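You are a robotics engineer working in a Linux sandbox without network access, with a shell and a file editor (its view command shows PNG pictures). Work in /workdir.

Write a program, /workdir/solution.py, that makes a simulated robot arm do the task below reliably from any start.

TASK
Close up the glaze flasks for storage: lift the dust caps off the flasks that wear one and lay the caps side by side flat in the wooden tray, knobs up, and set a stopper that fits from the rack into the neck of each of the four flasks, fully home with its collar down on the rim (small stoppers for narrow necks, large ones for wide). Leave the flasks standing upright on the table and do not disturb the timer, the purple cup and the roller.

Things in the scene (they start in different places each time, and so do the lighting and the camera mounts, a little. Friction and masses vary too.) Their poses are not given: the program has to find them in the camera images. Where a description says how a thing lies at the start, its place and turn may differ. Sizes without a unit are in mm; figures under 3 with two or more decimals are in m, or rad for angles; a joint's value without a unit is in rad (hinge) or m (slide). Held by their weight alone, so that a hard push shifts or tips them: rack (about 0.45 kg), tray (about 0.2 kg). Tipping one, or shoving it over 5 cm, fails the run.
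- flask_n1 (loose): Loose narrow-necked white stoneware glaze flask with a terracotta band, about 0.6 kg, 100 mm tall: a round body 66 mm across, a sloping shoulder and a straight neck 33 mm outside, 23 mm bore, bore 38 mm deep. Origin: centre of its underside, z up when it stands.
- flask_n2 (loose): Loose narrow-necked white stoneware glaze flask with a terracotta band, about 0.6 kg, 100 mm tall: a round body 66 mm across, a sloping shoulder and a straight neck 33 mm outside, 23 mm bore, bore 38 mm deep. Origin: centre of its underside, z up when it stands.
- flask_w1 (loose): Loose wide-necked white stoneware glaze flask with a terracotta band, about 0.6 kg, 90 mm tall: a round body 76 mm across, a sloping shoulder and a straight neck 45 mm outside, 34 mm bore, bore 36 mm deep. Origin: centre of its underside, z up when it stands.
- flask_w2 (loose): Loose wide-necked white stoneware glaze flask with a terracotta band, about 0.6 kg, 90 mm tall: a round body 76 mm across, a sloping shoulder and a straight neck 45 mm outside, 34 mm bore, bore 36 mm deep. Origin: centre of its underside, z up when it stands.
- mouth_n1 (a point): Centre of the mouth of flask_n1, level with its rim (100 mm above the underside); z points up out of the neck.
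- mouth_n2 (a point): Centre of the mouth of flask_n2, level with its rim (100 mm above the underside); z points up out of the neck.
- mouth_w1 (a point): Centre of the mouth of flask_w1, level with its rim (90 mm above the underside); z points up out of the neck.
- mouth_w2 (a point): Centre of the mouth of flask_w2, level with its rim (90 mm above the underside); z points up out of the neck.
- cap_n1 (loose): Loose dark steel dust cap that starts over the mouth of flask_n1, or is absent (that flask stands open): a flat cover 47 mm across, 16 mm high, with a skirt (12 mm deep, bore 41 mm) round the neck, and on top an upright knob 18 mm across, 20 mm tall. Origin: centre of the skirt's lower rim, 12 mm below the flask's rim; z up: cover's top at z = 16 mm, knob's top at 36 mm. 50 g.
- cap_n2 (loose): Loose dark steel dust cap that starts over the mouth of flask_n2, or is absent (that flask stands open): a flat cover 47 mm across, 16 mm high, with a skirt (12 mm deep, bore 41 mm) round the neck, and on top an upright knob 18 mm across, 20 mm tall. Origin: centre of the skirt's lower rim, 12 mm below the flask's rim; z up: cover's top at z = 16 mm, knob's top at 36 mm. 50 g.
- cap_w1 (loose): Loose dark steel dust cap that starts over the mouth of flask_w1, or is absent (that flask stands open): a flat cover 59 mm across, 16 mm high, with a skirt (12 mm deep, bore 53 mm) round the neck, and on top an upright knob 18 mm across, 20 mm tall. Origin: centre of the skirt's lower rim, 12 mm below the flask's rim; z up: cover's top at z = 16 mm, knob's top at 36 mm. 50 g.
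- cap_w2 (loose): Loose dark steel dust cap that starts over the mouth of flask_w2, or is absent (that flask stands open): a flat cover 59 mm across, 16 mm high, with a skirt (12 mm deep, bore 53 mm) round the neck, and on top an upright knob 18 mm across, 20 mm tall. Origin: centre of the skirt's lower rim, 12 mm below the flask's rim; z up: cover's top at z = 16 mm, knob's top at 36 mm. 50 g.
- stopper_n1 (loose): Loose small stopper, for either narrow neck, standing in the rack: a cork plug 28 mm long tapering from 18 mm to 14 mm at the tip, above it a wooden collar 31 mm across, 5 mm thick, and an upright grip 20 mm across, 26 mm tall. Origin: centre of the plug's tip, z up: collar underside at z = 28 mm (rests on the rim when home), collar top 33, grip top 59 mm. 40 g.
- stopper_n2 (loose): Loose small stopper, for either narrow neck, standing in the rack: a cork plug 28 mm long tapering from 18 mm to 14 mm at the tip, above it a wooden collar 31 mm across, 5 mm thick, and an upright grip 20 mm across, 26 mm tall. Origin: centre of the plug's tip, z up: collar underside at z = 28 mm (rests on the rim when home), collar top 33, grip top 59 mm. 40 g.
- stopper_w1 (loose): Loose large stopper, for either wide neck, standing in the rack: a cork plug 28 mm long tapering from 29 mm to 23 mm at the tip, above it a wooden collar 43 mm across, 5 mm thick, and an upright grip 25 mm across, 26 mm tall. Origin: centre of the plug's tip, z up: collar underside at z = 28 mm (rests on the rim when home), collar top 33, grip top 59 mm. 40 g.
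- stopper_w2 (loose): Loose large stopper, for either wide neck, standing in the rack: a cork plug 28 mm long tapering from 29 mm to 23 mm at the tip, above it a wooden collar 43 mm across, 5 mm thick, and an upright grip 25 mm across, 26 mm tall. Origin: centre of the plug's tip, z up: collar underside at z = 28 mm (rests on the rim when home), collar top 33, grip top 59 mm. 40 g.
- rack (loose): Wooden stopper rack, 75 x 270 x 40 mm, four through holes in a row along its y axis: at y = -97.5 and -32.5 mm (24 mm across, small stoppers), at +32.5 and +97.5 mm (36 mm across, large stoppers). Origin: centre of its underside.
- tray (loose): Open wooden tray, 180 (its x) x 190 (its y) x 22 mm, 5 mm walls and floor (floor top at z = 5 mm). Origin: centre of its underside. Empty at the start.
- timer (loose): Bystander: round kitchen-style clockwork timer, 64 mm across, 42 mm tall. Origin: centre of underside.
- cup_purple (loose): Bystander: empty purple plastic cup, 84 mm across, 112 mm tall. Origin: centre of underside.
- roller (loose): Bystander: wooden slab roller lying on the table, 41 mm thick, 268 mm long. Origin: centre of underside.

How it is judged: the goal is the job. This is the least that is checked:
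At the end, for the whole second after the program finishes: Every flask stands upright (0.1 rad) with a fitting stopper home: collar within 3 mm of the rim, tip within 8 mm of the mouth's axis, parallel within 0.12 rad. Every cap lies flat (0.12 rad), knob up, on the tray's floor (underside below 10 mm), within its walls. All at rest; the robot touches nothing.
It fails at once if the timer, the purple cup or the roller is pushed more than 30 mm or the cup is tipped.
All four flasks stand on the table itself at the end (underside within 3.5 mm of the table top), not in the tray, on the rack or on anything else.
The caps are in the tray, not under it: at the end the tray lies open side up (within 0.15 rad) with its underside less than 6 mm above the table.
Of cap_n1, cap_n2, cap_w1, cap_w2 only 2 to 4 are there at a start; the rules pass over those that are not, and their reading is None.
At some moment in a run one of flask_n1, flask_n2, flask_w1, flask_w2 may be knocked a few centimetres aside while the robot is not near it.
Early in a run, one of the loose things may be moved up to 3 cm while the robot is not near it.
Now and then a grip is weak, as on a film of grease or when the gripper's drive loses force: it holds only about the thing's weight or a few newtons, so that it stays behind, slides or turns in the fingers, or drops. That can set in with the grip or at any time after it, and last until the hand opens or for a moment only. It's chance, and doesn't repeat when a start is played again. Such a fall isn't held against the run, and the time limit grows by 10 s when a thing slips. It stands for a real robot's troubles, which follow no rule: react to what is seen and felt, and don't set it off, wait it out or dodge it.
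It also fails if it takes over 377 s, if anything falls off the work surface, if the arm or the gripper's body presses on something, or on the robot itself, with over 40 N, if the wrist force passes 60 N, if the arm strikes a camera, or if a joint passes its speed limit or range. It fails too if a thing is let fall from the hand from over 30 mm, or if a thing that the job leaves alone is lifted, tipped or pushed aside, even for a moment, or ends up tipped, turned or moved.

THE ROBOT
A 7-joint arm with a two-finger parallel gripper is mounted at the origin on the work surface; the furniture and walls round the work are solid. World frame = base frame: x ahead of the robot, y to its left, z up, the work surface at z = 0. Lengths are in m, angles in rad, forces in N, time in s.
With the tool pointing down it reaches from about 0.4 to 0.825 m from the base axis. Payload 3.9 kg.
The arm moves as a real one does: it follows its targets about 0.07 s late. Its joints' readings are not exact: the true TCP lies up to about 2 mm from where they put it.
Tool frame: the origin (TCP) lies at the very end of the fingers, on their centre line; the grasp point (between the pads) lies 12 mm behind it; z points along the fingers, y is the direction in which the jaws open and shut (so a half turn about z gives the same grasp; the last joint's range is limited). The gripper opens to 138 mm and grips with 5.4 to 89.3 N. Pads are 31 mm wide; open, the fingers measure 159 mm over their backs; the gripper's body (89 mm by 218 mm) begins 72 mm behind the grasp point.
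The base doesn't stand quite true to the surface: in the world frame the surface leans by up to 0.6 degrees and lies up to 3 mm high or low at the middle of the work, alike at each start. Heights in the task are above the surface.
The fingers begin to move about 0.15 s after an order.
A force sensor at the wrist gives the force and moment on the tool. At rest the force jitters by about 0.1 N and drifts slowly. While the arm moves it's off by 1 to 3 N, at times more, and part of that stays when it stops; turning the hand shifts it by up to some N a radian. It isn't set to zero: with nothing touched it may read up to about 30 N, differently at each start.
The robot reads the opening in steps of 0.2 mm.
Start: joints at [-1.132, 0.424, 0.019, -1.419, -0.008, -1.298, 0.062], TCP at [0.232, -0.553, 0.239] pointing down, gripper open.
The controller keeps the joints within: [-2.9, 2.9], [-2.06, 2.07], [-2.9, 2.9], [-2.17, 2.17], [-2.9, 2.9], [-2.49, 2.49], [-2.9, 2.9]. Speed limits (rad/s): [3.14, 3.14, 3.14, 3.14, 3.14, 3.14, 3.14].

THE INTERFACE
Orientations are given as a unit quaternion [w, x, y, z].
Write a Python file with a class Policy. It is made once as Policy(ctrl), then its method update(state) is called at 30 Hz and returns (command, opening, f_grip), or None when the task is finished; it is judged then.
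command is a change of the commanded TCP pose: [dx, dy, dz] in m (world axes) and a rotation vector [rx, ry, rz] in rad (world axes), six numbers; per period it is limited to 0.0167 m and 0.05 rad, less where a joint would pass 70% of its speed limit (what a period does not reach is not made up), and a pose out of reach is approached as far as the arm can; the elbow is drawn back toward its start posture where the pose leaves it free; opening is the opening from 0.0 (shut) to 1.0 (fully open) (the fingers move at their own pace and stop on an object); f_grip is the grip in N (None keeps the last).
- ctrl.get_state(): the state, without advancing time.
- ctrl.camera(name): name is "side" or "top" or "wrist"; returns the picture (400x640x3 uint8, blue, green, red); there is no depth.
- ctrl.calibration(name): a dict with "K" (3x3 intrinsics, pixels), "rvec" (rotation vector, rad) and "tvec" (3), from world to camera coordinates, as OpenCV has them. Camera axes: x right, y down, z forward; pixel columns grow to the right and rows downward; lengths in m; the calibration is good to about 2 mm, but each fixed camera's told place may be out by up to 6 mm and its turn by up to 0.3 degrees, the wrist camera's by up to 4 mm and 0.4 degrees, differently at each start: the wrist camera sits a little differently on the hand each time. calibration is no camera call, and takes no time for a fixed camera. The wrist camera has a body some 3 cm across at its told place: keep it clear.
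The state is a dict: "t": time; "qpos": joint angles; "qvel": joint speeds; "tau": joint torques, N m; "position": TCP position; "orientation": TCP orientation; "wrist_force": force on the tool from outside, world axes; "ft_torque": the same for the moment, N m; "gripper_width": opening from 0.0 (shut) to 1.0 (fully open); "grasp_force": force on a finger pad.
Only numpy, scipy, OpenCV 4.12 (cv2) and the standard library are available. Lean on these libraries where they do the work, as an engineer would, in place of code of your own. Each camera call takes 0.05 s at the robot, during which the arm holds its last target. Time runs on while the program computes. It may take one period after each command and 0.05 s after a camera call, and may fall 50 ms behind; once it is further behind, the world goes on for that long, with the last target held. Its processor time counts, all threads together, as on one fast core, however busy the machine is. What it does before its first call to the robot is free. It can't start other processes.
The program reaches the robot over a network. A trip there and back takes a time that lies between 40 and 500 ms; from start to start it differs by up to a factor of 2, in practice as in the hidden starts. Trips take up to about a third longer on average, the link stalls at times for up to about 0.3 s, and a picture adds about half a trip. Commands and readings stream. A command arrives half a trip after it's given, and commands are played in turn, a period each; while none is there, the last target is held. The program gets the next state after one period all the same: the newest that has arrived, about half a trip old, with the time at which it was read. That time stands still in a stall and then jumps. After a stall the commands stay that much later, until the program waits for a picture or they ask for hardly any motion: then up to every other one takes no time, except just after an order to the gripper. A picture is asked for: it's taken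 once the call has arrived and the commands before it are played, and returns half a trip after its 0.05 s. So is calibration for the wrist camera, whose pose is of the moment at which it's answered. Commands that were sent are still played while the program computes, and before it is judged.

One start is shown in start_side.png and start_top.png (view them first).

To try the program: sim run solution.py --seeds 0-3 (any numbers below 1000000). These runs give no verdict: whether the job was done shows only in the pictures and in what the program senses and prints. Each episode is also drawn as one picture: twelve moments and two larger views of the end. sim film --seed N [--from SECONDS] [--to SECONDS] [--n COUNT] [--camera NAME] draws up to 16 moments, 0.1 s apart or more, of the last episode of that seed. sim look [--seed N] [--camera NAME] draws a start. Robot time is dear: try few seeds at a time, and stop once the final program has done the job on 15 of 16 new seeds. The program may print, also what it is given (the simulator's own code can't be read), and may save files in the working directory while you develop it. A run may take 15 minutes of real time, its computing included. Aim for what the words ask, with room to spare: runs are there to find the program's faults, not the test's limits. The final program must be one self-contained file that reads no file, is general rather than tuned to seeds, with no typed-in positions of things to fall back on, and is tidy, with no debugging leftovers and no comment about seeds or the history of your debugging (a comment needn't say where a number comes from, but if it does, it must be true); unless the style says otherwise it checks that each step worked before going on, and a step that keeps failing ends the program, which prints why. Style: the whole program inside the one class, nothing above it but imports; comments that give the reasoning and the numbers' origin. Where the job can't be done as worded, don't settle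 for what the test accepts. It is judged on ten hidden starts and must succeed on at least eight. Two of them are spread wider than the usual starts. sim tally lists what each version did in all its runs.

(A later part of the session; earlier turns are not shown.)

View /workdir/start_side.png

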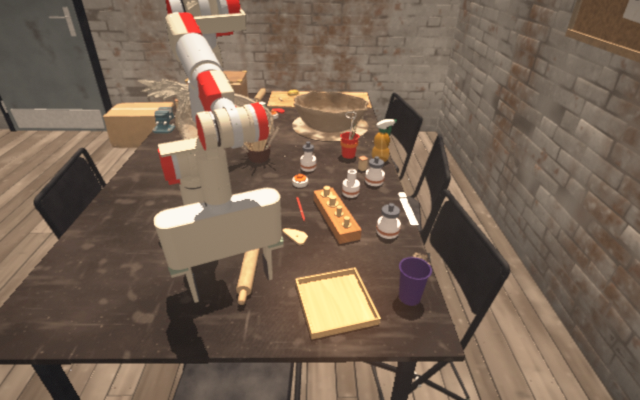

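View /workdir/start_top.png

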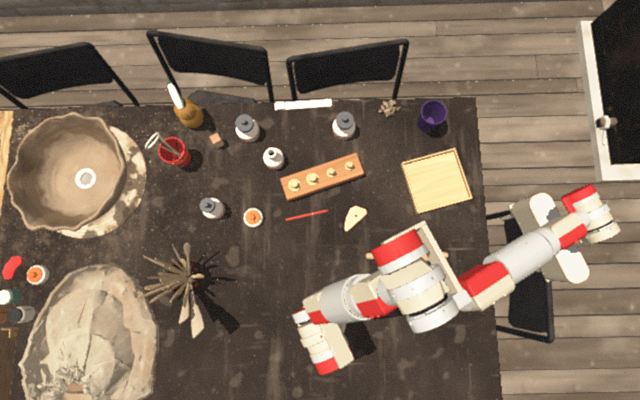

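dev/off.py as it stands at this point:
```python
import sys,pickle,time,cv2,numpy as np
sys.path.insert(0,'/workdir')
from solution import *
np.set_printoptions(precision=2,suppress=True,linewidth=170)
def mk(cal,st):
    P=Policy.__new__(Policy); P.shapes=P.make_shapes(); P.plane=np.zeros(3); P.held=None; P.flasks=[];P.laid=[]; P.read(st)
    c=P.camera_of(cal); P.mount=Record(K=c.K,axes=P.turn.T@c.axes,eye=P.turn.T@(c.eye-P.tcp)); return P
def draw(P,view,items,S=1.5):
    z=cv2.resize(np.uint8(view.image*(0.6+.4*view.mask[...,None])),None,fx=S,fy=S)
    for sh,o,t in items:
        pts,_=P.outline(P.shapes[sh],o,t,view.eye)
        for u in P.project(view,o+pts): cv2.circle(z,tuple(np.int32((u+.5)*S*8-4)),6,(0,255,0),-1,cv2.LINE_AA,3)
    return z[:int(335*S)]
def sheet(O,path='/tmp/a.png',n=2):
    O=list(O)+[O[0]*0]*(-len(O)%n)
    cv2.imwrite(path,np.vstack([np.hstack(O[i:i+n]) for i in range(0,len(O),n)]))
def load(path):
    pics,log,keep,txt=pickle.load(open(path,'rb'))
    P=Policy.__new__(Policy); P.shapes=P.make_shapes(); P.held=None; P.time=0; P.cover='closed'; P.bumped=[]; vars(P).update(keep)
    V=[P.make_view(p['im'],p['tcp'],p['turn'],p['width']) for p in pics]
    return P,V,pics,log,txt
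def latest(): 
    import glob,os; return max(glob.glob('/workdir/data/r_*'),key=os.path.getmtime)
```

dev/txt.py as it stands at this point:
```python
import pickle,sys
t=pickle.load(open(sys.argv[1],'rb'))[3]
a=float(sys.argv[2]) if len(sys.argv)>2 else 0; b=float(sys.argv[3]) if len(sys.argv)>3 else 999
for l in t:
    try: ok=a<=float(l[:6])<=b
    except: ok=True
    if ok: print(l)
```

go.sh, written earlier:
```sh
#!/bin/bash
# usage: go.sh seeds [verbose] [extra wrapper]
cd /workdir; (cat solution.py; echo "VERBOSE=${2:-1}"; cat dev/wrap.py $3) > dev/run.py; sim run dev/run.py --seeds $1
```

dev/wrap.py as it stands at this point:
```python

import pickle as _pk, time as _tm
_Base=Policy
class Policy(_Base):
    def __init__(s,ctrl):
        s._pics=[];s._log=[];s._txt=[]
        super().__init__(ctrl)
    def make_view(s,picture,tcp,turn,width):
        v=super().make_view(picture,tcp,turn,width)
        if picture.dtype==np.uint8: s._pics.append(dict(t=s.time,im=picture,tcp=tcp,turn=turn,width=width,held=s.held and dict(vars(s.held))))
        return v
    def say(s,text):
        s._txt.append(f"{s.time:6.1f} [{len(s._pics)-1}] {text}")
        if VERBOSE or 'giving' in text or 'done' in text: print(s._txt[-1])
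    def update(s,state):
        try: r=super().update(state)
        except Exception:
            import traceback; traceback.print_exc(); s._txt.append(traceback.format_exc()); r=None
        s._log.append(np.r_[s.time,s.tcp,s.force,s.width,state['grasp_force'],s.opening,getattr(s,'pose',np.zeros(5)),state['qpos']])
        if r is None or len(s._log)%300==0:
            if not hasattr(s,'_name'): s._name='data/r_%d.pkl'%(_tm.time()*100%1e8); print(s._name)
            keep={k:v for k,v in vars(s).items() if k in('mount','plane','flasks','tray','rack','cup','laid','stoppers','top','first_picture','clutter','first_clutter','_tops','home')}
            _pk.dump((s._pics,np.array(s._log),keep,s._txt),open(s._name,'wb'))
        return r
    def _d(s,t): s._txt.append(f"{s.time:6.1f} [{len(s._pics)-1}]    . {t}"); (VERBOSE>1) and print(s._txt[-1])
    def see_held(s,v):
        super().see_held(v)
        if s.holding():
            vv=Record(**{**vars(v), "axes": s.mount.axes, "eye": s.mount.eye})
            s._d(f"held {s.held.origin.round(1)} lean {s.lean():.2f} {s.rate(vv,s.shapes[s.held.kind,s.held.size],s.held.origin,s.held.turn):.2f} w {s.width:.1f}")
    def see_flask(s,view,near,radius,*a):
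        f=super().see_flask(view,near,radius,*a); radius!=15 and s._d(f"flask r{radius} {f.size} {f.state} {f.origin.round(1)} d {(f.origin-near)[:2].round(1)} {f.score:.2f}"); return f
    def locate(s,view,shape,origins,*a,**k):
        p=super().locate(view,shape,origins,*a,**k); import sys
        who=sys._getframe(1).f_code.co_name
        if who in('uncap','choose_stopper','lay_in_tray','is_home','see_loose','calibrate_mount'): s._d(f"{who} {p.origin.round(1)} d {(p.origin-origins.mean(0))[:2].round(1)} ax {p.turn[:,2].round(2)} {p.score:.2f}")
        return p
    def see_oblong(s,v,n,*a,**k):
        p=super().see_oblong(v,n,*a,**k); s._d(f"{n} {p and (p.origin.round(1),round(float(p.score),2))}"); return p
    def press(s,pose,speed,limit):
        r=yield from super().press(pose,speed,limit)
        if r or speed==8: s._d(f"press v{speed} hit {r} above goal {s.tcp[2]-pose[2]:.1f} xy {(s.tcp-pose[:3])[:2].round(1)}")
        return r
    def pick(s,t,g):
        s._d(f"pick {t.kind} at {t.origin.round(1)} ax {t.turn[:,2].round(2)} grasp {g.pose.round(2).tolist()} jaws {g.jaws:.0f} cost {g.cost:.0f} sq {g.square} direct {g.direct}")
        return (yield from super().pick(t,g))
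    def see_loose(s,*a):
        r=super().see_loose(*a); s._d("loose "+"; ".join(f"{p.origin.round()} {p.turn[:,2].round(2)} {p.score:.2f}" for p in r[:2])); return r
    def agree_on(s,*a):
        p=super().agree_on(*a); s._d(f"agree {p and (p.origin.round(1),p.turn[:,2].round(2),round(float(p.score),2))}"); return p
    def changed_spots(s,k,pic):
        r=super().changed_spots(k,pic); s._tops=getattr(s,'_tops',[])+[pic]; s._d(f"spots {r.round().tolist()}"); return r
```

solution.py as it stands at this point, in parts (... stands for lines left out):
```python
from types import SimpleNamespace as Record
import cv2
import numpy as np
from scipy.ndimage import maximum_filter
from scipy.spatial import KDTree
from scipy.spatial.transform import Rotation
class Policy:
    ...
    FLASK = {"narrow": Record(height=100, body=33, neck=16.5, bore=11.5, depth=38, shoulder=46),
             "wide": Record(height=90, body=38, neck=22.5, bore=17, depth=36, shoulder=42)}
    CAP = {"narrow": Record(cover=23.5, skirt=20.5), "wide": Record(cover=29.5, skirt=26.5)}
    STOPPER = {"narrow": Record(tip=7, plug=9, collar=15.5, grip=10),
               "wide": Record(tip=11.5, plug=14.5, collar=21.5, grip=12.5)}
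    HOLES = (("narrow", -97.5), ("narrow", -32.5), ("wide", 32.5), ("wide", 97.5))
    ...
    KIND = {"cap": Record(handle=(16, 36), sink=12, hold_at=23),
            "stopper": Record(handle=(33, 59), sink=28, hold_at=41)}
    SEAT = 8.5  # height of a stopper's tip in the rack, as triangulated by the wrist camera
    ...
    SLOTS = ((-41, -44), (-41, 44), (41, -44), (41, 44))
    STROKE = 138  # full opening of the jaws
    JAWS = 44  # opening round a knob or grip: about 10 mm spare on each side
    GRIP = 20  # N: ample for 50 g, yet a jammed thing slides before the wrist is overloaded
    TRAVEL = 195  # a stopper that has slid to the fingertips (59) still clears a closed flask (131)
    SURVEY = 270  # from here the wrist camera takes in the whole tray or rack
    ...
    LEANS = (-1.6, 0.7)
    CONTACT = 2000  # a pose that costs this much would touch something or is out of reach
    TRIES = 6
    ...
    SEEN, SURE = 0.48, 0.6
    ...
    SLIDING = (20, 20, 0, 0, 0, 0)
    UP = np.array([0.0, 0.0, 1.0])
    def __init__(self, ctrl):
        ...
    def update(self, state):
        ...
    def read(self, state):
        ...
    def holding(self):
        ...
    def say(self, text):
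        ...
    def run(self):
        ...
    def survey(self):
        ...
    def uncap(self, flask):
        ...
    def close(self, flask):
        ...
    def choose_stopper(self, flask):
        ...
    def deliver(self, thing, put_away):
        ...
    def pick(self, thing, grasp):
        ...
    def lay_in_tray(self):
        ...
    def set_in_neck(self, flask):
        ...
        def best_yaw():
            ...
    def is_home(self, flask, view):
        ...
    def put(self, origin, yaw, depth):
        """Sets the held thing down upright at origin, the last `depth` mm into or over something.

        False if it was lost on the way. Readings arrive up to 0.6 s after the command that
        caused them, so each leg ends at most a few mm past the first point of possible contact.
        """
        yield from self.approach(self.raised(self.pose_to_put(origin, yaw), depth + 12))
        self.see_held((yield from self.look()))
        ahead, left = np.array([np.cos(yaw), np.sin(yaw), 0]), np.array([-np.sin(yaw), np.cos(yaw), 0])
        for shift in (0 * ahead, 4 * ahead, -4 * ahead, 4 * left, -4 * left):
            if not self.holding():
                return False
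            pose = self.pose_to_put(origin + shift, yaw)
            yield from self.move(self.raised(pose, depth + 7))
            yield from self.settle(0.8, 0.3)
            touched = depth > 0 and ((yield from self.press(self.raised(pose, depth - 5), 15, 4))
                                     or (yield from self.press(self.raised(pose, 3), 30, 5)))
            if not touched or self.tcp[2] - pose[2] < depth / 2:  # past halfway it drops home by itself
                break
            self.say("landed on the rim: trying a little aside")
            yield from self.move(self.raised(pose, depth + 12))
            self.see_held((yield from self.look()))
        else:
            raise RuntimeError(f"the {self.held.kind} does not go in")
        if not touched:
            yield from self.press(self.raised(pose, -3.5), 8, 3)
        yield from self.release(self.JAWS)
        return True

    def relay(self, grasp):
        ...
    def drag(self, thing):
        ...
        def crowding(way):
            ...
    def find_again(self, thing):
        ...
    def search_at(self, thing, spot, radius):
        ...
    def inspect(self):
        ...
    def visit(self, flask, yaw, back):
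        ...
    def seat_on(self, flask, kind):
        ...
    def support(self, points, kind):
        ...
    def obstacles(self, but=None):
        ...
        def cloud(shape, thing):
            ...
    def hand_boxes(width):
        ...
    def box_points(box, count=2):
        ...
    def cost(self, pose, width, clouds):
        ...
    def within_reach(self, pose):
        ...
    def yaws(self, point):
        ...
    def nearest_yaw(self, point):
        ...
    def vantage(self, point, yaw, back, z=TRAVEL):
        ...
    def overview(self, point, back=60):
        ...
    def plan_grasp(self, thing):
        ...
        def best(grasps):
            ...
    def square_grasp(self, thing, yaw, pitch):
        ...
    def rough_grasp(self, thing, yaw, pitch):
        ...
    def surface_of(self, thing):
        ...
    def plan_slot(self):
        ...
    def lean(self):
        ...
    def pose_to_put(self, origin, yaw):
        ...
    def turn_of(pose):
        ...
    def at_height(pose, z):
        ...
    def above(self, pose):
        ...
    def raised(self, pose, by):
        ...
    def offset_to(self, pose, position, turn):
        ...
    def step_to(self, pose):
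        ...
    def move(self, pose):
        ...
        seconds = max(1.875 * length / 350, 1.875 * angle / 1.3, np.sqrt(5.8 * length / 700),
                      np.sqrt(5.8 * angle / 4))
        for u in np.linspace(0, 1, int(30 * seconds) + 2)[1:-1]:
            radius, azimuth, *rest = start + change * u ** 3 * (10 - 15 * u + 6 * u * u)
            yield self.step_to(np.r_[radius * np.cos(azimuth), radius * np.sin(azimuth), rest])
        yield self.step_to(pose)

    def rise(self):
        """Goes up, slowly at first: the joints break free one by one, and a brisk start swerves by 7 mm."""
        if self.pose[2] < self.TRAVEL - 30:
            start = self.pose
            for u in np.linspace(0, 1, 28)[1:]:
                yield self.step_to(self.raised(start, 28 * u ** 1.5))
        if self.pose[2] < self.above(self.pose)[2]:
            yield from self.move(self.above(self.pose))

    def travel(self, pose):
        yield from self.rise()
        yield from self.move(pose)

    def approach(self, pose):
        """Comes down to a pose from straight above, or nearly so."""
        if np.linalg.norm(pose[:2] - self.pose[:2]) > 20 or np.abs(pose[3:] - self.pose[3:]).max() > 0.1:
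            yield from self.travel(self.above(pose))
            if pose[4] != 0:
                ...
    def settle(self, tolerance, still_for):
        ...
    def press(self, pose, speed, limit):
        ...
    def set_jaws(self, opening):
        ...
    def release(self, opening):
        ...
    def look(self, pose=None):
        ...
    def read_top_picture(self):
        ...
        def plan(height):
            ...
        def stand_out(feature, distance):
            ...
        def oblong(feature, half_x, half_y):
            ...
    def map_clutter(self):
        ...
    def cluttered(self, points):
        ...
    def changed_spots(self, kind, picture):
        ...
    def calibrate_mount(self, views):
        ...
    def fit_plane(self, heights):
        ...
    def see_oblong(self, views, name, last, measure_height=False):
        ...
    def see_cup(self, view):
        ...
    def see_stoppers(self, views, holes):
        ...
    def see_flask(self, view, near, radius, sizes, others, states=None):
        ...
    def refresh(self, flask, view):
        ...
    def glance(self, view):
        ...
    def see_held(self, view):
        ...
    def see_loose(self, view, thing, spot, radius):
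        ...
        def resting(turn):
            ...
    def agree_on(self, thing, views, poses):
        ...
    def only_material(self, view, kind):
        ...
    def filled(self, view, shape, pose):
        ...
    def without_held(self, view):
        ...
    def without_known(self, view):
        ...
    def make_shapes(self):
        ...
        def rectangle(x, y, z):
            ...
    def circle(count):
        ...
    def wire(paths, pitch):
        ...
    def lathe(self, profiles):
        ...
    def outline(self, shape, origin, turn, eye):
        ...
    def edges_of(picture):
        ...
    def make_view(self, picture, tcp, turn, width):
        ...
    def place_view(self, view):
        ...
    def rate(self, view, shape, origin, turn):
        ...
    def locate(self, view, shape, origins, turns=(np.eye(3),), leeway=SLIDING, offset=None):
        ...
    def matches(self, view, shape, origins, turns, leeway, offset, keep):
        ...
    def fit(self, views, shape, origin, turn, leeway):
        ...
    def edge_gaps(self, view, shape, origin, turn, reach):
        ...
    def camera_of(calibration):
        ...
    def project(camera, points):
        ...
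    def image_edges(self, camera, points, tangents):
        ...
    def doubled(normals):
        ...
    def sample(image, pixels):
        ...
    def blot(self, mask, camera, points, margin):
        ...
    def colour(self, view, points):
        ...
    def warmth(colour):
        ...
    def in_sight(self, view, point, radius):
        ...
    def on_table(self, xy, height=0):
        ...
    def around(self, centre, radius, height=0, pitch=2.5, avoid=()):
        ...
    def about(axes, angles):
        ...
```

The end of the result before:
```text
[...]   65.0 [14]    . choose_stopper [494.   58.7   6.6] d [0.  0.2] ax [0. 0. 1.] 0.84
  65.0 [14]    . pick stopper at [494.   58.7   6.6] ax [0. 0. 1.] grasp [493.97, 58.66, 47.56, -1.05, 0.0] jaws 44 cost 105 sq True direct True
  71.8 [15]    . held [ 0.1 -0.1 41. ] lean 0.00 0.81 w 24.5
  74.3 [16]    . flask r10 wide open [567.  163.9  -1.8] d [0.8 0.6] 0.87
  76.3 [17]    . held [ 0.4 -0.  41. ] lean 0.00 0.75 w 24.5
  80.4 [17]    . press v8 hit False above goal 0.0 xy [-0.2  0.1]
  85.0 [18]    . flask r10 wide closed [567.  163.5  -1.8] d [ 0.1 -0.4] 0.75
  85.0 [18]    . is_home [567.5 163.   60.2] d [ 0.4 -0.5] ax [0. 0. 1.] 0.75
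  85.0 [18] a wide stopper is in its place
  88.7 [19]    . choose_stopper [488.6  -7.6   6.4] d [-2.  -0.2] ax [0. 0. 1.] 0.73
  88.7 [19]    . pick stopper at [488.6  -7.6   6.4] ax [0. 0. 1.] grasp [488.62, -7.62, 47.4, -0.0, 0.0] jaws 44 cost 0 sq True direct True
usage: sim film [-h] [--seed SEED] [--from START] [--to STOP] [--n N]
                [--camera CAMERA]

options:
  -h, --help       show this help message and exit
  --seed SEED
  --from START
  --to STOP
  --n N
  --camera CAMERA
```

```bash
cd /workdir && cat > dev/t_seat.py <<'E'
import sys; sys.path.insert(0,'dev')
from off import *
for n in ('e100','e101','e102','e103'):
    P,V,pics,log,txt=load(f'data/{n}.pkl')
    print(n)
    for f in P.flasks:
        sh=P.shapes['head',f.size]; o=P.seat_on(f,'stopper')
        vs=[v for v in V[-14:] if P.rate(v,sh,P.fit([v],sh,o,np.eye(3),(3,3,0,0,0,0)).origin,np.eye(3))>.55 and P.in_sight(v,o+40*P.UP,15)]
        if len(vs)>1:
            p=P.fit(vs,sh,o,np.eye(3),(20,20,20,0,0,0)); print('  flask',f.size,len(vs),(p.origin-o),round(p.score,2))
    for size,y in P.HOLES:
        sh=P.shapes['head',size]; o=P.on_table(P.rack.origin+y*P.rack.turn[:,1],10)
        vs=[v for v in V if P.in_sight(v,o+40*P.UP,15) and P.fit([v],sh,o,np.eye(3),(3,3,0,0,0,0)).score>.6]
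        if len(vs)>1:
            p=P.fit(vs,sh,o,np.eye(3),(20,20,20,0,0,0)); print('  rack',size,len(vs),round(10+(p.origin-o)[2],1),round(p.score,2))
    for v,pc in zip(V,pics):
        h=pc['held']
        if h and h['kind']=='stopper':
            vv=Record(**{**vars(v), "axes": P.mount.axes, "eye": P.mount.eye})
            p=P.fit([vv],P.shapes['hanging',h['size']],h['origin'],h['turn'],(.1,.3,10,0,0,0)); print('  held',p.origin,round(p.score,2),end='')
    print()
E
python3 dev/t_seat.py; for s in 100 101 102 103; do sim film --seed $s --n 2 --camera top; done
```

```text
e100
  flask narrow 4 [ 0.2  -0.14 -2.52] 0.72
  flask narrow 2 [ 1.16 -0.79 -5.66] 0.76
  flask wide 4 [ 1.73 -0.21 -1.02] 0.84
  flask wide 6 [-0.64  0.15 -2.09] 0.77
  rack narrow 16 9.8 0.65
  rack narrow 9 9.9 0.7
  rack wide 9 9.4 0.71
  rack wide 8 7.9 0.77
  held [ 0.   -0.1  41.96] 0.88  held [ 0.44 -0.07 41.21] 0.85  held [ 0.45 -0.06 41.24] 0.84  held [-0.01 -0.03 41.22] 0.84  held [ 0.03  0.02 41.2 ] 0.86  held [ 0.03 -0.01 41.33] 0.84  held [-0.02  0.07 39.51] 0.66  held [-0.68  0.   41.27] 0.71  held [-0.68  0.05 40.28] 0.61  held [-0.01  0.02 39.73] 0.66  held [-0.62 -0.15 41.13] 0.59  held [-0.62 -0.11 41.03] 0.58
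e101
  flask wide 2 [-1.09 -0.57 -4.13] 0.83
  flask narrow 2 [ 1.36  0.05 -0.02] 0.8
  flask wide 3 [-0.65  0.05 -3.16] 0.73
  flask narrow 2 [ 0.41  0.72 -0.59] 0.81
  rack narrow 13 9.4 0.7
  rack narrow 14 9.7 0.66
  rack wide 10 9.1 0.72
  rack wide 3 7.8 0.82
  held [ 0.   -0.05 41.34] 0.85  held [ 0.13 -0.06 41.27] 0.86  held [ 0.14 -0.06 41.4 ] 0.82  held [-0.   -0.13 41.82] 0.89  held [ 0.27 -0.13 41.46] 0.9  held [ 0.26 -0.21 41.4 ] 0.89  held [-0.01 -0.06 39.81] 0.77  held [-0.51 -0.01 41.46] 0.79  held [-0.5  -0.07 41.72] 0.76  held [-0.5  -0.08 41.63] 0.73  held [-0.01 -0.03 40.32] 0.73  held [-0.33 -0.04 41.47] 0.79  held [-0.33 -0.07 41.33] 0.77
e102
  flask narrow 3 [-2.32  3.14 -5.45] 0.85
  flask narrow 3 [2.65 1.2  4.79] 0.72
  flask wide 2 [ 1.1  -0.33 -2.11] 0.75
  rack narrow 10 7.9 0.67
  rack narrow 8 8.2 0.58
  rack wide 3 8.0 0.72
  rack wide 7 8.2 0.69
  held [-0.01 -0.12 41.78] 0.76  held [ 0.24 -0.14 41.16] 0.73  held [ 0.25 -0.19 41.16] 0.74  held [ 0.   -0.08 40.75] 0.75  held [-0.11 -0.08 41.24] 0.71  held [-0.11 -0.1  41.29] 0.72  held [-0.01  0.06 40.3 ] 0.64  held [-0.32  0.08 41.14] 0.65  held [-0.32  0.03 41.25] 0.6  held [-0.    0.01 39.95] 0.61  held [-0.46  0.02 40.62] 0.74  held [-0.47 -0.04 40.28] 0.72
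e103
  flask narrow 11 [ 0.26 -0.35 -1.7 ] 0.63
  flask narrow 5 [ 0.96 -0.33 -1.01] 0.6
  flask wide 5 [ 2.61  1.01 -0.53] 0.82
  rack narrow 12 9.2 0.76
  rack narrow 13 8.7 0.7
  rack wide 10 9.3 0.75
  rack wide 6 10.4 0.78
  held [-0.02 -0.02 37.95] 0.84  held [-1.35 -0.09 40.91] 0.87  held [-1.37 -0.08 40.79] 0.86  held [-0.01 -0.12 39.91] 0.86  held [-0.5  -0.15 41.1 ] 0.87  held [-0.52 -0.16 40.96] 0.86  held [-0.01 -0.03 39.68] 0.76  held [-0.58 -0.02 40.98] 0.77  held [-0.59 -0.08 40.94] 0.73  held [-0.01  0.01 38.05] 0.74  held [-1.15 -0.03 40.97] 0.72  held [-1.15 -0.09 40.97] 0.72
picture: /workdir/pics/part_4_100.png
picture: /workdir/pics/part_5_101.png
picture: /workdir/pics/part_6_102.png
picture: /workdir/pics/part_7_103.png
```

```bash
cd /workdir && python3 - <<'E'
import cv2,numpy as np
O=[]
for n in ('4_100','5_101','6_102','7_103'):
    im=cv2.imread(f'pics/part_{n}.png'); print(im.shape)
    w=im.shape[1]//2
    O.append(im)
cv2.imwrite('/tmp/a.png',np.vstack(O))
E
```

View /tmp/a.png

```text
(450, 1200, 3)
(450, 1200, 3)
(450, 1200, 3)
(450, 1200, 3)
```

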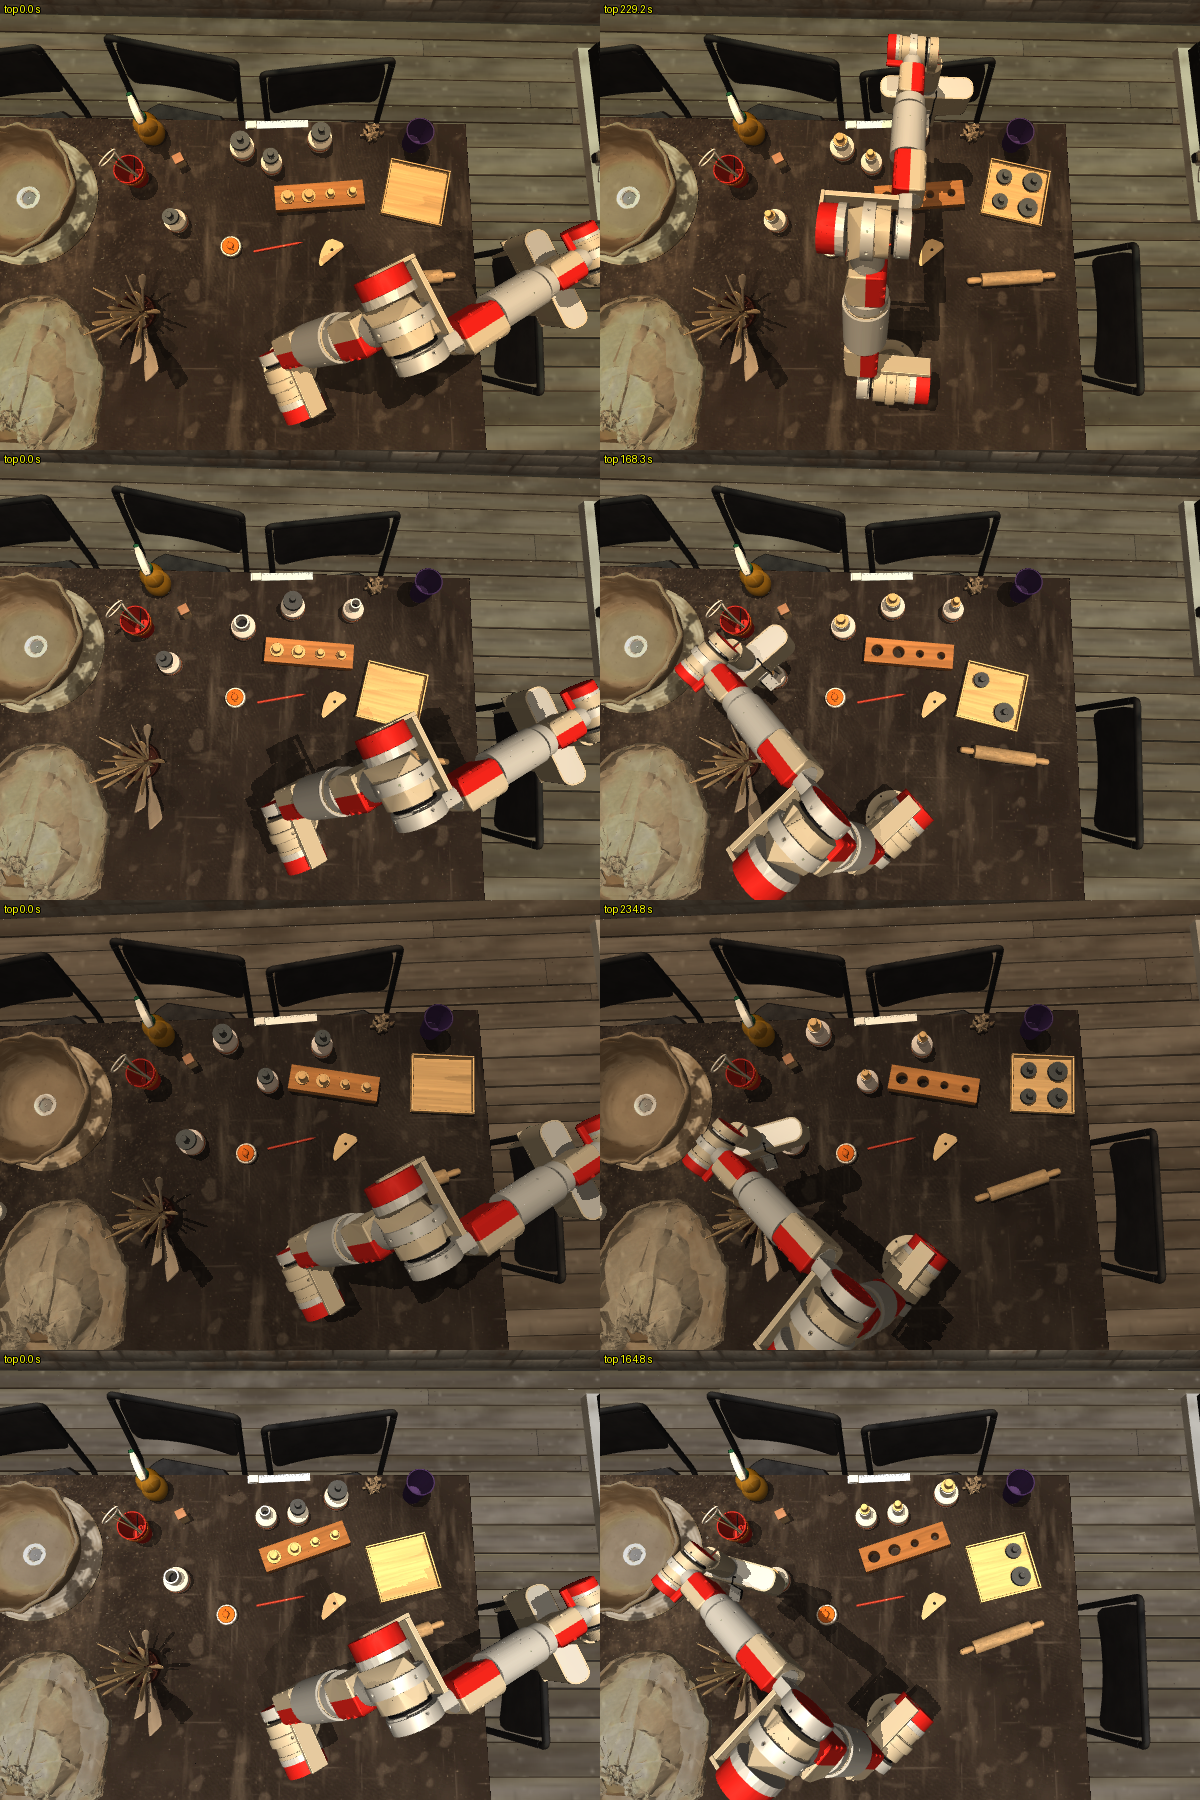

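```bash
cd /workdir && python3 - <<'E'
import cv2,numpy as np
O=[]
for n in ('4_100','5_101','6_102','7_103'):
    im=cv2.imread(f'pics/part_{n}.png'); a,b=im[:,:600],im[:,600:]
    g=lambda x:cv2.cvtColor(x,cv2.COLOR_BGR2GRAY)
    d=np.dstack([g(a),g(a),g(b)])[90:330,90:500]
    O.append(cv2.resize(np.uint8(np.clip(d*1.6,0,255)),None,fx=2,fy=2,interpolation=cv2.INTER_NEAREST))
cv2.imwrite('/tmp/a.png',np.vstack([np.hstack(O[:2]),np.hstack(O[2:])]))
E
```

View /tmp/a.png

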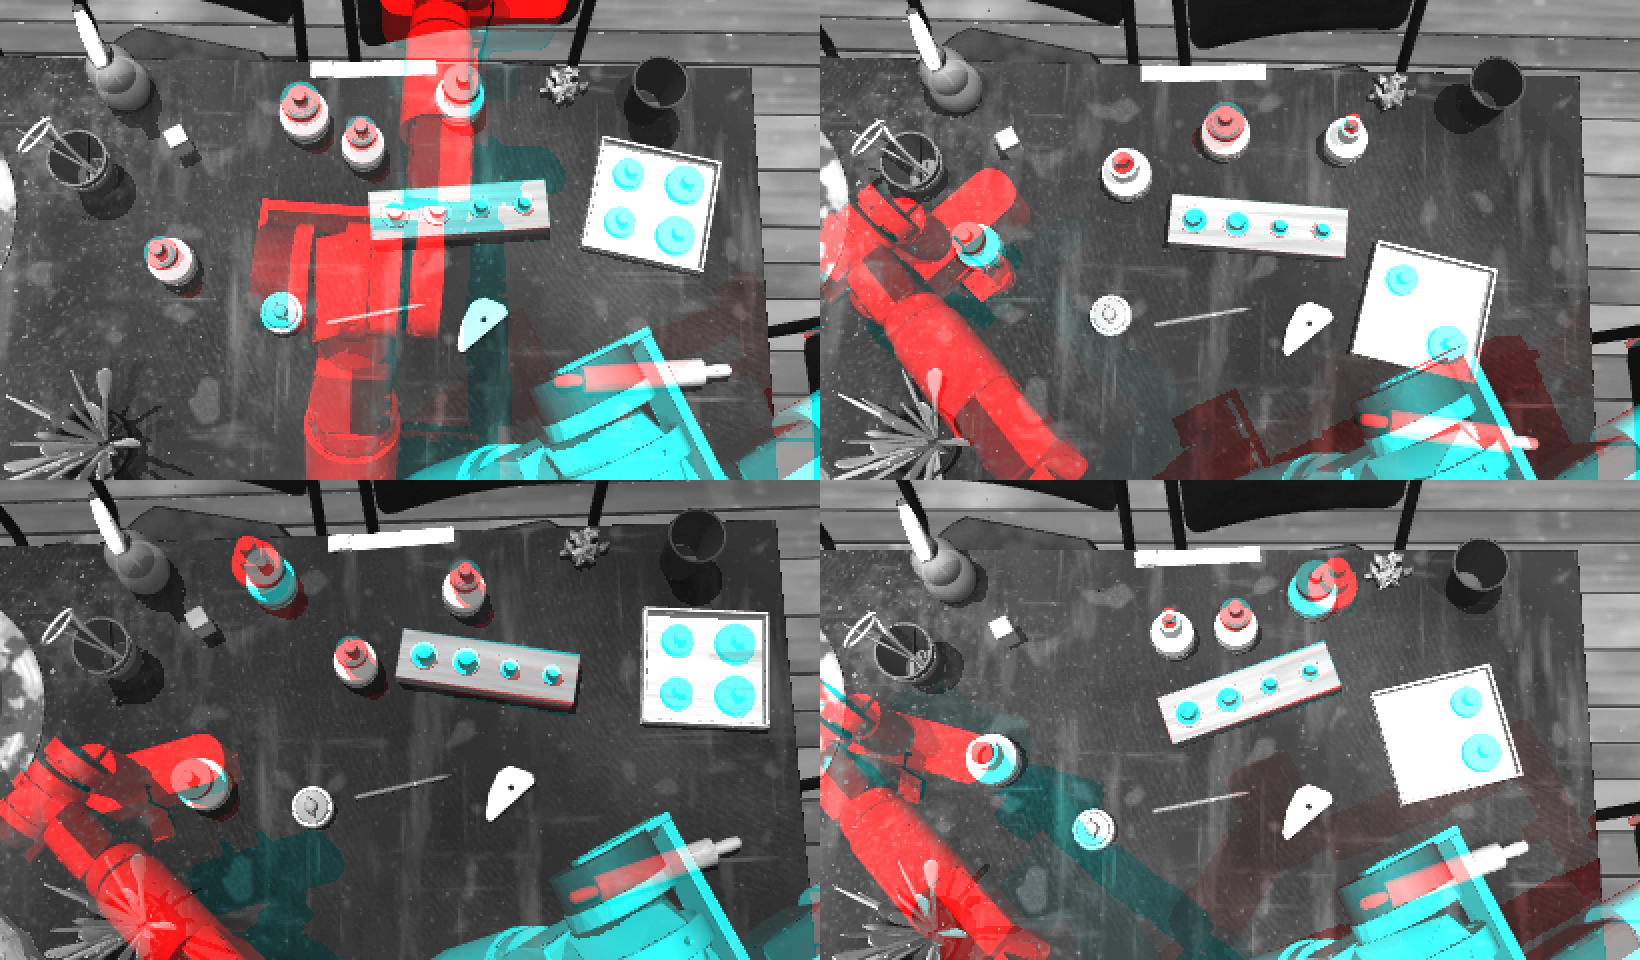

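```bash
cd /workdir && cat > dev/t_r.py <<'E'
import pickle,numpy as np,re,sys
np.set_printoptions(precision=1,suppress=True,linewidth=220)
for n in sys.argv[1:]:
    pics,log,keep,txt=pickle.load(open(f'data/{n}.pkl','rb'))
    for l in txt:
        if 'pick stopper' in l:
            t=float(l.split()[0]); i=np.searchsorted(log[:,0],t); j=i+np.argmax(log[i:,9]==0); w=log[j-4:j+80:4]
            print(l[:140]); 
            for k,nm in((1,'x'),(2,'y'),(3,'z'),(4,'Fx'),(5,'Fy'),(6,'Fz')): print('  %2s'%nm,w[:,k]-w[0,k])
            print('   w',w[:,7])
E
python3 dev/t_r.py e102 e103; python3 dev/txt.py data/e103.pkl | grep -E "choose|rack"
```

```text
 126.9 [25]    . pick stopper at [545.4   2.7   7.2] ax [0. 0. 1.] grasp [545.43, 2.7, 48.23, 0.79, 0.0] jaws 44 cost 123 sq True direct Tru
   x [ 0.   0.3  0.3  0.2 -0.2 -0.3 -0.3 -0.3 -0.3 -0.3 -0.8 -1.7 -1.8 -0.9 -0.4 -0.   0.1  0.2 -0.6 -0.2 -0.1]
   y [ 0.   0.   0.1  0.1  0.1  0.1  0.1  0.1  0.1  0.1 -0.  -0.1 -0.  -0.   0.   0.1  0.1  0.1  0.1 -0.2 -0.2]
   z [ 0.   0.1  0.1  0.1 -0.2 -0.4 -0.4 -0.4 -0.4 -0.4 -0.4 -0.3  1.6  7.2 12.7 18.9 25.5 30.  34.2 61.2 80.7]
  Fx [0.  0.2 0.4 0.2 0.2 0.5 0.6 0.5 0.6 0.5 1.  1.  0.3 0.8 0.4 0.6 1.1 0.6 0.3 1.1 0.7]
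  Fy [ 0.  -0.1 -0.1  0.   0.2  0.1  0.1  0.1  0.2  0.2  0.1  0.   0.1 -0.2 -0.8  0.3  0.6  0.1  0.5 -0.4 -0.5]
  Fz [ 0.   0.2 -0.   0.  -0.2  0.1  0.4  0.6  1.1  1.7  1.1 -0.8 -1.5 -0.8 -0.7 -0.3 -0.6 -1.1 -2.5 -1.7 -1.7]
   w [44.1 44.1 44.1 44.1 44.1 34.7 24.5 24.5 24.5 24.5 24.5 24.5 24.5 24.5 24.5 24.5 24.5 24.5 24.5 24.5 24.5]
 154.0 [30]    . pick stopper at [533.  -59.5   7.1] ax [0. 0. 1.] grasp [532.95, -59.54, 48.15, 0.0, 0.0] jaws 44 cost 4 sq True direct Tru
   x [ 0.   0.5  0.6  0.1 -0.4 -0.4 -0.5 -0.5 -0.5 -0.3  0.   0.1  0.5 -1.2 -3.2 -4.  -2.2  0.1 -0.  -0.5 -0.6]
   y [ 0.  -0.1 -0.1 -0.  -0.   0.  -0.  -0.   0.  -0.  -0.  -0.  -0.1  0.   0.1  0.2  0.1 -0.  -0.   0.1  0.1]
   z [ 0.  -0.1 -0.3 -0.6 -1.1 -1.3 -1.5 -1.5 -1.3 -0.6 -0.2  0.   1.3  3.7  6.6  7.9 15.3 22.4 26.1 30.3 38.4]
  Fx [ 0.  -0.2  0.  -0.4  0.   0.3  0.2  0.   0.1  0.   0.  -0.1  0.4  0.1 -0.3 -0.9 -0.1  0.3 -0.7 -0.6 -0.1]
  Fy [ 0.  -0.2 -0.2 -0.  -0.2 -0.1 -0.1  0.1 -0.1 -0.2 -0.5 -0.5 -0.3 -0.3 -0.9 -0.4 -0.6 -0.6 -0.3 -0.5 -0.7]
  Fz [ 0.   0.1 -0.4 -0.3 -0.5 -0.4 -0.4  0.9 -0.8 -0.8 -0.9 -0.9 -0.9 -1.  -1.2 -1.9 -1.4 -0.6 -1.  -2.4 -1.7]
   w [44.1 44.1 44.1 44.1 44.1 44.1 33.  24.5 24.5 24.5 24.5 24.5 24.5 24.5 24.5 24.5 24.5 24.5 24.5 24.5 24.5]
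 182.3 [35]    . pick stopper at [ 519.8 -124.8    7.1] ax [0. 0. 1.] grasp [519.82, -124.82, 48.06, -0.26, 0.0] jaws 44 cost 2 sq True dire
   x [ 0.   0.2  0.3  0.2  0.1  0.1  0.1  0.1  0.1  0.1 -1.5 -3.3 -3.7 -1.9 -0.7 -0.4  0.2 -0.8  0.1 -0.1  0.1]
   y [ 0.  -0.  -0.  -0.3 -0.6 -0.7 -0.7 -0.6 -0.7 -0.7 -0.4  0.1  0.3  0.2 -0.  -0.3 -0.5 -0.3 -0.1 -0.2 -0.4]
   z [  0.   -0.2  -0.1  -0.1  -0.1  -0.1  -0.1  -0.1  -0.1  -0.   -0.    1.8   7.2  12.9  19.9  25.3  29.1  36.5  58.4  84.5 103.1]
  Fx [ 0.  -0.3 -0.  -0.2 -0.1 -0.1 -0.2 -0.2 -0.3  0.1  0.2  1.  -0.2 -0.4 -0.3 -0.2  0.7 -0.1  0.4 -0.1  0.4]
  Fy [ 0.   0.1  0.2  0.1  0.   0.   0.2  0.1  0.1 -0.  -0.1 -0.8 -0.   0.   0.3  0.4 -0.1 -0.5  0.  -0.6 -0.6]
  Fz [ 0.  -0.5 -0.2 -0.2 -0.2 -0.2 -0.1  0.2  0.2 -0.1  0.  -0.8 -0.5 -0.2 -0.4 -0.8 -1.1 -2.3 -2.3 -1.3 -0.6]
   w [44.1 44.1 44.1 44.1 44.1 23.1 19.6 19.6 19.6 19.6 19.6 19.6 19.6 19.6 19.6 19.6 19.6 19.6 19.6 19.6 19.6]
 205.9 [40]    . pick stopper at [ 506.1 -187.7    7. ] ax [0. 0. 1.] grasp [506.07, -187.73, 47.97, -0.26, 0.0] jaws 44 cost 117 sq True di
   x [ 0.   0.3  0.3  0.4  0.5  0.5  0.5  0.6  0.5  0.5  0.4 -2.3 -3.2 -4.  -1.9 -1.  -0.3 -0.  -0.6 -0.2 -0. ]
   y [ 0.  -0.   0.   0.2  0.2  0.2  0.3  0.1  0.1  0.1  0.1  0.7  1.1  1.3  0.7  0.5  0.3  0.2  0.3  0.1  0.1]
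   z [ 0.   0.   0.1  0.   0.  -0.  -0.  -0.  -0.1 -0.1 -0.1  0.6  3.7  8.8 15.1 19.7 26.7 29.3 39.6 59.9 86.7]
  Fx [ 0.   0.   0.1  0.1  0.   0.1  0.1 -0.   0.4  0.5  1.1  0.1  0.8 -0.4  0.4  0.4  0.1  0.3 -0.2  0.2  0.1]
  Fy [ 0.  -0.1 -0.2 -0.2 -0.2 -0.  -0.1  0.1 -0.   0.1 -0.2 -0.4 -0.3 -0.3 -0.4 -0.7 -0.   0.1 -0.4  0.2  0.3]
  Fz [ 0.  -0.1  0.5  0.3  0.4  0.3  0.5  0.8  2.4  3.3  2.9 -0.5 -0.4 -0.2  0.1  0.4 -0.8 -1.  -0.7 -0.2  0.4]
   w [44.1 44.1 44.1 44.1 44.1 42.9 38.2 19.6 19.6 19.6 19.6 19.6 19.6 19.6 19.6 19.6 19.6 19.6 19.6 19.6 19.6]
  68.7 [15]    . pick stopper at [481.1  61.8   4. ] ax [0. 0. 1.] grasp [481.09, 61.79, 44.97, -1.83, 0.0] jaws 44 cost 105 sq True direct 
   x [ 0.   0.  -0.3 -0.6 -0.9 -1.  -1.  -1.  -1.2 -1.1 -1.6 -0.8 -0.5 -0.1  0.2 -0.1  0.4 -0.4 -0.3 -0.2  0. ]
   y [ 0.   0.1  0.1  0.1 -0.  -0.  -0.  -0.  -0.1 -0.1 -0.2 -0.   0.   0.2  0.2  0.   0.3  0.1  0.5  1.   1.2]
   z [  0.   -0.1  -0.2  -0.4  -0.5  -0.6  -0.6  -0.6  -0.5   0.4   2.2   7.5  10.8  18.9  21.1  26.5  29.2  36.1  59.6  78.5 116.4]
  Fx [ 0.  -0.2 -0.1 -0.3 -0.2  0.  -0.1 -0.  -0.1 -0.4 -0.2  0.2 -0.1 -0.2 -0.2 -0.5  0.  -0.5 -0.7 -0.7  0.3]
  Fy [ 0.   0.3  0.3  0.2  0.1  0.2  0.2  0.4  0.1  0.2 -0.3  0.2  0.5  0.4  0.1  0.1  0.4  0.1  0.2 -0.4  0. ]
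  Fz [ 0.  -0.5 -0.3 -0.3 -0.4  0.4  1.6  2.9 -1.2 -0.9 -0.9 -1.  -1.2 -0.6 -1.9 -0.5 -2.  -1.7 -1.8 -0.7 -1.1]
   w [44.1 44.1 44.1 44.1 36.5 24.5 24.5 24.5 24.5 24.5 24.5 24.5 24.5 24.5 24.5 24.5 24.5 24.5 24.5 24.5 24.5]
  93.2 [20]    . pick stopper at [502.7  -0.8   4.2] ax [0. 0. 1.] grasp [502.68, -0.8, 45.25, 0.26, 0.0] jaws 44 cost 1 sq True direct True
   x [ 0.   0.2  0.1 -0.  -0.2 -0.3 -0.5 -0.8 -1.9 -3.8 -2.5 -1.2 -0.5 -0.3 -0.  -0.7 -0.6 -0.5 -0.3 -0.   0.1]
   y [ 0.  -0.  -0.  -0.  -0.1 -0.  -0.1 -0.1 -0.2 -0.3 -0.2 -0.1 -0.1 -0.1 -0.  -0.1  0.2  0.6  1.1  1.   0.8]
   z [  0.   -0.3  -0.3  -0.2  -0.4  -0.5  -0.5  -0.6  -0.5  -0.1   3.9  10.   16.1  21.7  27.1  30.4  44.   61.   93.  122.4 140.8]
  Fx [ 0.   0.1 -0.1 -0.3 -0.1 -0.   0.4  0.7  1.1 -0.4  0.   0.2 -0.3  0.   0.  -0.1 -0.1 -0.2 -0.5 -0.4 -0.8]
  Fy [ 0.  -0.5 -0.4 -0.5 -0.2 -0.3 -0.3 -0.4 -0.3 -0.4 -0.4  0.2  0.2 -0.4 -0.4 -0.9 -0.7  0.1 -0.9 -1.5  0.8]
  Fz [ 0.   1.6  1.5  1.6  1.6  2.6  2.8  3.   2.4  1.1  0.9  0.6  1.4  0.6  1.8  0.1  1.1 -0.   1.5  2.6  2.2]
   w [44.1 44.1 44.1 44.1 39.6 24.5 24.5 24.5 24.5 24.5 24.5 24.5 24.5 24.5 24.5 24.5 24.5 24.5 24.5 24.5 24.5]
 113.5 [25]    . pick stopper at [523.9 -62.8   4.5] ax [0. 0. 1.] grasp [523.92, -62.81, 45.54, 0.26, 0.0] jaws 44 cost 4 sq True direct Tr
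   x [ 0.   0.5  0.4  0.3  0.3  0.3  0.   0.  -0.  -1.6 -3.  -3.2 -1.5 -0.6 -0.2  0.4 -0.7 -0.4 -0.3 -0.   0.3]
   y [ 0.  -0.2 -0.2 -0.1 -0.  -0.  -0.  -0.  -0.   0.   0.2  0.2 -0.   0.1  0.1  0.1  0.2 -0.1 -0.8 -1.2 -1.5]
   z [  0.    0.1   0.1   0.2   0.2   0.3   0.2   0.2   0.2   0.2   0.4   5.   11.5  18.2  22.9  28.6  34.7  50.8  75.1 104.4 130.4]
  Fx [ 0.   0.2  0.4  0.   0.3  0.3  0.3  0.7  1.1  1.3  1.5  0.2  0.3 -0.2 -0.5 -0.2 -0.5  0.4  0.5 -0.5  0.1]
  Fy [ 0.  -0.  -0.2  0.1  0.   0.2  0.   0.1  0.   0.1 -0.2 -0.3 -0.5 -0.   0.  -0.   0.2  1.6  0.4 -0.1  0.4]
  Fz [ 0.   0.6  0.7  0.8  0.6  0.8  2.6  3.1  3.1  2.3 -0.3 -0.2  0.6  0.1  0.3  0.8 -1.2 -1.1  0.2  0.6 -0.2]
   w [44.1 44.1 44.1 44.1 34.7 19.6 19.6 19.6 19.6 19.6 19.6 19.6 19.6 19.6 19.6 19.6 19.6 19.6 19.6 19.6 19.6]
 132.8 [30]    . pick stopper at [ 544.9 -123.     4.8] ax [0. 0. 1.] grasp [544.86, -122.98, 45.82, 0.26, 0.0] jaws 44 cost 82 sq True dire
   x [ 0.   0.5  0.5  0.7  0.8  0.6  0.5  0.5 -0.1 -2.2 -3.3 -4.7 -3.1 -1.2 -1.1  0.1 -0.9 -0.5 -0.2  0.1  0.2]
   y [ 0.  -0.1 -0.3 -0.3 -0.3 -0.2 -0.2 -0.2 -0.2  0.1  0.4  0.6  0.3 -0.  -0.1 -0.2  0.1 -0.1 -0.1 -0.2 -0.3]
   z [  0.   -0.1  -0.1  -0.1  -0.1  -0.1  -0.1  -0.1  -0.1   0.1   3.6   7.4  13.7  17.7  24.2  29.3  35.2  53.5  80.3 111.2 128.3]
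  Fx [ 0.   0.1  0.1  0.1  0.1  0.   0.2  0.3  0.4  0.   0.4 -0.6  0.2  0.7 -0.1  0.8 -0.3 -0.1 -0.2 -0.1 -1.1]
  Fy [ 0.   0.1 -0.2 -0.1 -0.1 -0.1 -0.  -0.1 -0.1 -0.4  0.1  0.1  0.1 -0.3 -0.4  0.1  0.4  0.9  0.9  0.8 -0.2]
  Fz [ 0.   0.1 -0.2  0.  -0.1  0.3  0.1  0.3  0.4 -1.3 -0.9 -1.4 -0.4 -0.6 -0.2 -1.  -1.3 -2.2  0.8 -0.2 -0.8]
   w [44.1 44.1 44.1 44.1 38.2 19.6 19.6 19.6 19.6 19.6 19.6 19.6 19.6 19.6 19.6 19.6 19.6 19.6 19.6 19.6 19.6]
  13.9 [2]    . rack (array([515.5, -31.3,  -4. ]), 0.96)
  68.7 [15]    . choose_stopper [481.1  61.8   4. ] d [1.3 0.6] ax [0. 0. 1.] 0.74
  93.2 [20]    . choose_stopper [502.7  -0.8   4.2] d [-1.1 -1.1] ax [0. 0. 1.] 0.71
 113.5 [25]    . choose_stopper [523.9 -62.8   4.5] d [-1.5 -0.4] ax [0. 0. 1.] 0.78
 132.8 [30]    . choose_stopper [ 544.9 -123.     4.8] d [-3.2  0.3] ax [0. 0. 1.] 0.77
```

```bash
cd /workdir && python3 - <<'E'
s=open('solution.py').read()
old=s[s.index("    def rise(self):"):s.index("        if self.pose[2] < self.above(self.pose)[2]:")]
new='''    def rise(self):
        """Goes up, slowly at first, since the joints break free one by one.

        Even so the hand swerves some 3 mm toward the base, enough for a stopper to drag the
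        rack along, so the path bulges the other way over the first 20 mm.
        """
        if self.pose[2] < self.TRAVEL - 30:
            start = self.pose
            outward = np.r_[start[:2], 0, 0, 0] / np.linalg.norm(start[:2])
            for u in np.linspace(0, 1, 28)[1:]:
                bulge = 2.5 * np.sin(np.pi * min(u / 0.8, 1))
                yield self.step_to(self.raised(start, 28 * u ** 1.5) + bulge * outward)
'''
s=s.replace(old,new)
s=s.replace('''        if not touched:
            yield from self.press(self.raised(pose, -3.5), 8, 3)
''','''        if not touched:  # heights by camera and by touch were seen to differ by up to 4 mm
            yield from self.press(self.raised(pose, -7), 6, 3)
''')
open('solution.py','w').write(s)
E
sed -i 's/if r or speed==8/if r or speed<=8/' dev/wrap.py
echo "DROP=dict(cap=(0,),stopper=(1,))" > dev/d1.py; time dev/go.sh 6-9 1 "dev/drop.py dev/d1.py"
```

```text
seed 6: ran (111.87 s, 14.87 s of it while the program computed)
  peaks (forces smoothed over 0.04 s; joint_speed as a share of its limit): {'wrist_N': 6.79, 'joint_speed': 0.46}
  printed:
    data/r_22020367.pkl
      20.4 [3] flasks: narrow open, narrow capped, wide capped, wide capped
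      30.0 [5] INJECT drop at [657.  18. 195.  -2.   0.]
      34.9 [6] the narrow cap is not yet in its place: looking for it
      38.6 [7] a narrow flask has been moved
      61.3 [11] found it, tilted by 81 degrees
      72.8 [11] the narrow cap is not yet in its place: looking for it
     110.0 [17] giving up: cannot find the fallen narrow cap
seed 7: stopped at 87.06 s: the force at the wrist passed 60 N (87.06 s, 6.37 s of it while the program computed)
  peaks (forces smoothed over 0.04 s; joint_speed as a share of its limit): {'wrist_N': 60.75, 'joint_speed': 0.6}
  printed:
    data/r_22020559.pkl
      22.6 [4] flasks: wide open, narrow capped, narrow capped, wide capped
      32.7 [6] INJECT drop at [ 576. -216.  195.   -1.    0.]
      36.5 [7] the narrow cap is not yet in its place: looking for it
      41.9 [9] found it, tilted by 125 degrees
      64.1 [9] the narrow cap is not yet in its place: looking for it
      69.7 [11] found it, tilted by 127 degrees
seed 8: ran (277.4 s, 10.79 s of it while the program computed)
  peaks (forces smoothed over 0.04 s; joint_speed as a share of its limit): {'wrist_N': 11.98, 'joint_speed': 0.54}
  printed:
    data/r_22020840.pkl
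      21.1 [4] flasks: wide open, wide capped, narrow capped, narrow capped
      31.8 [6] INJECT drop at [459. 163. 195.  -1.   0.]
      35.4 [7] the wide cap is not yet in its place: looking for it
      39.2 [8] a wide flask has been moved
      43.0 [9] found it, tilted by 0 degrees
      66.2 [13] a wide cap is in its place
      86.7 [18] a narrow cap is in its place
     111.3 [23] a narrow cap is in its place
     142.3 [28] a wide stopper is in its place
     153.3 [30] INJECT drop at [485.  62. 195.  -1.   0.]
     157.0 [32] the wide stopper is not yet in its place: looking for it
     162.0 [34] found it, tilted by 73 degrees
     180.9 [34] the wide stopper is not yet in its place: looking for it
     186.3 [36] found it, tilted by 73 degrees
     216.7 [40] a wide stopper is in its place
     238.1 [45] a narrow stopper is in its place
     264.0 [50] a narrow stopper is in its place
     275.9 [54] done: 3 caps lie in the tray and all four flasks are stoppered
seed 9: ran (204.57 s, 19.85 s of it while the program computed)
  peaks (forces smoothed over 0.04 s; joint_speed as a share of its limit): {'wrist_N': 19.57, 'joint_speed': 0.48}
  printed:
    data/r_22020497.pkl
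      23.8 [4] flasks: wide open, wide open, narrow capped, narrow capped
      37.6 [6] the grip is slipping: putting the thing back to take it anew
      46.6 [7] the narrow cap is not yet in its place: looking for it
      49.0 [8] a wide flask has been moved
      53.1 [9] found it, tilted by 0 degrees
      61.8 [10] INJECT drop at [665.  46. 195.  -0.   0.]
      65.2 [11] the narrow cap is not yet in its place: looking for it
      72.1 [13] found it, tilted by 126 degrees
      80.3 [13] the hand met something on the way down
      80.3 [13] the narrow cap is not yet in its place: looking for it
     119.5 [19] found it, tilted by 86 degrees
     132.0 [19] the narrow cap is not yet in its place: looking for it
     137.3 [21] found it, tilted by 126 degrees
     161.3 [21] the narrow cap is not yet in its place: looking for it
     168.2 [23] found it, tilted by 126 degrees
     195.0 [23] the narrow cap is not yet in its place: looking for it
     202.3 [25] found it, tilted by 0 degrees
     202.3 [25] giving up: a narrow cap was not placed in 6 tries
seed 6 drawn, picture: /workdir/pics/film_23_6.png
seed 7 drawn, picture: /workdir/pics/film_23_7.png
seed 8 drawn, picture: /workdir/pics/film_23_8.png
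seed 9 drawn, picture: /workdir/pics/film_23_9.png
4 run

real	8m8.620s
user	0m0.040s
sys	0m0.007s
```

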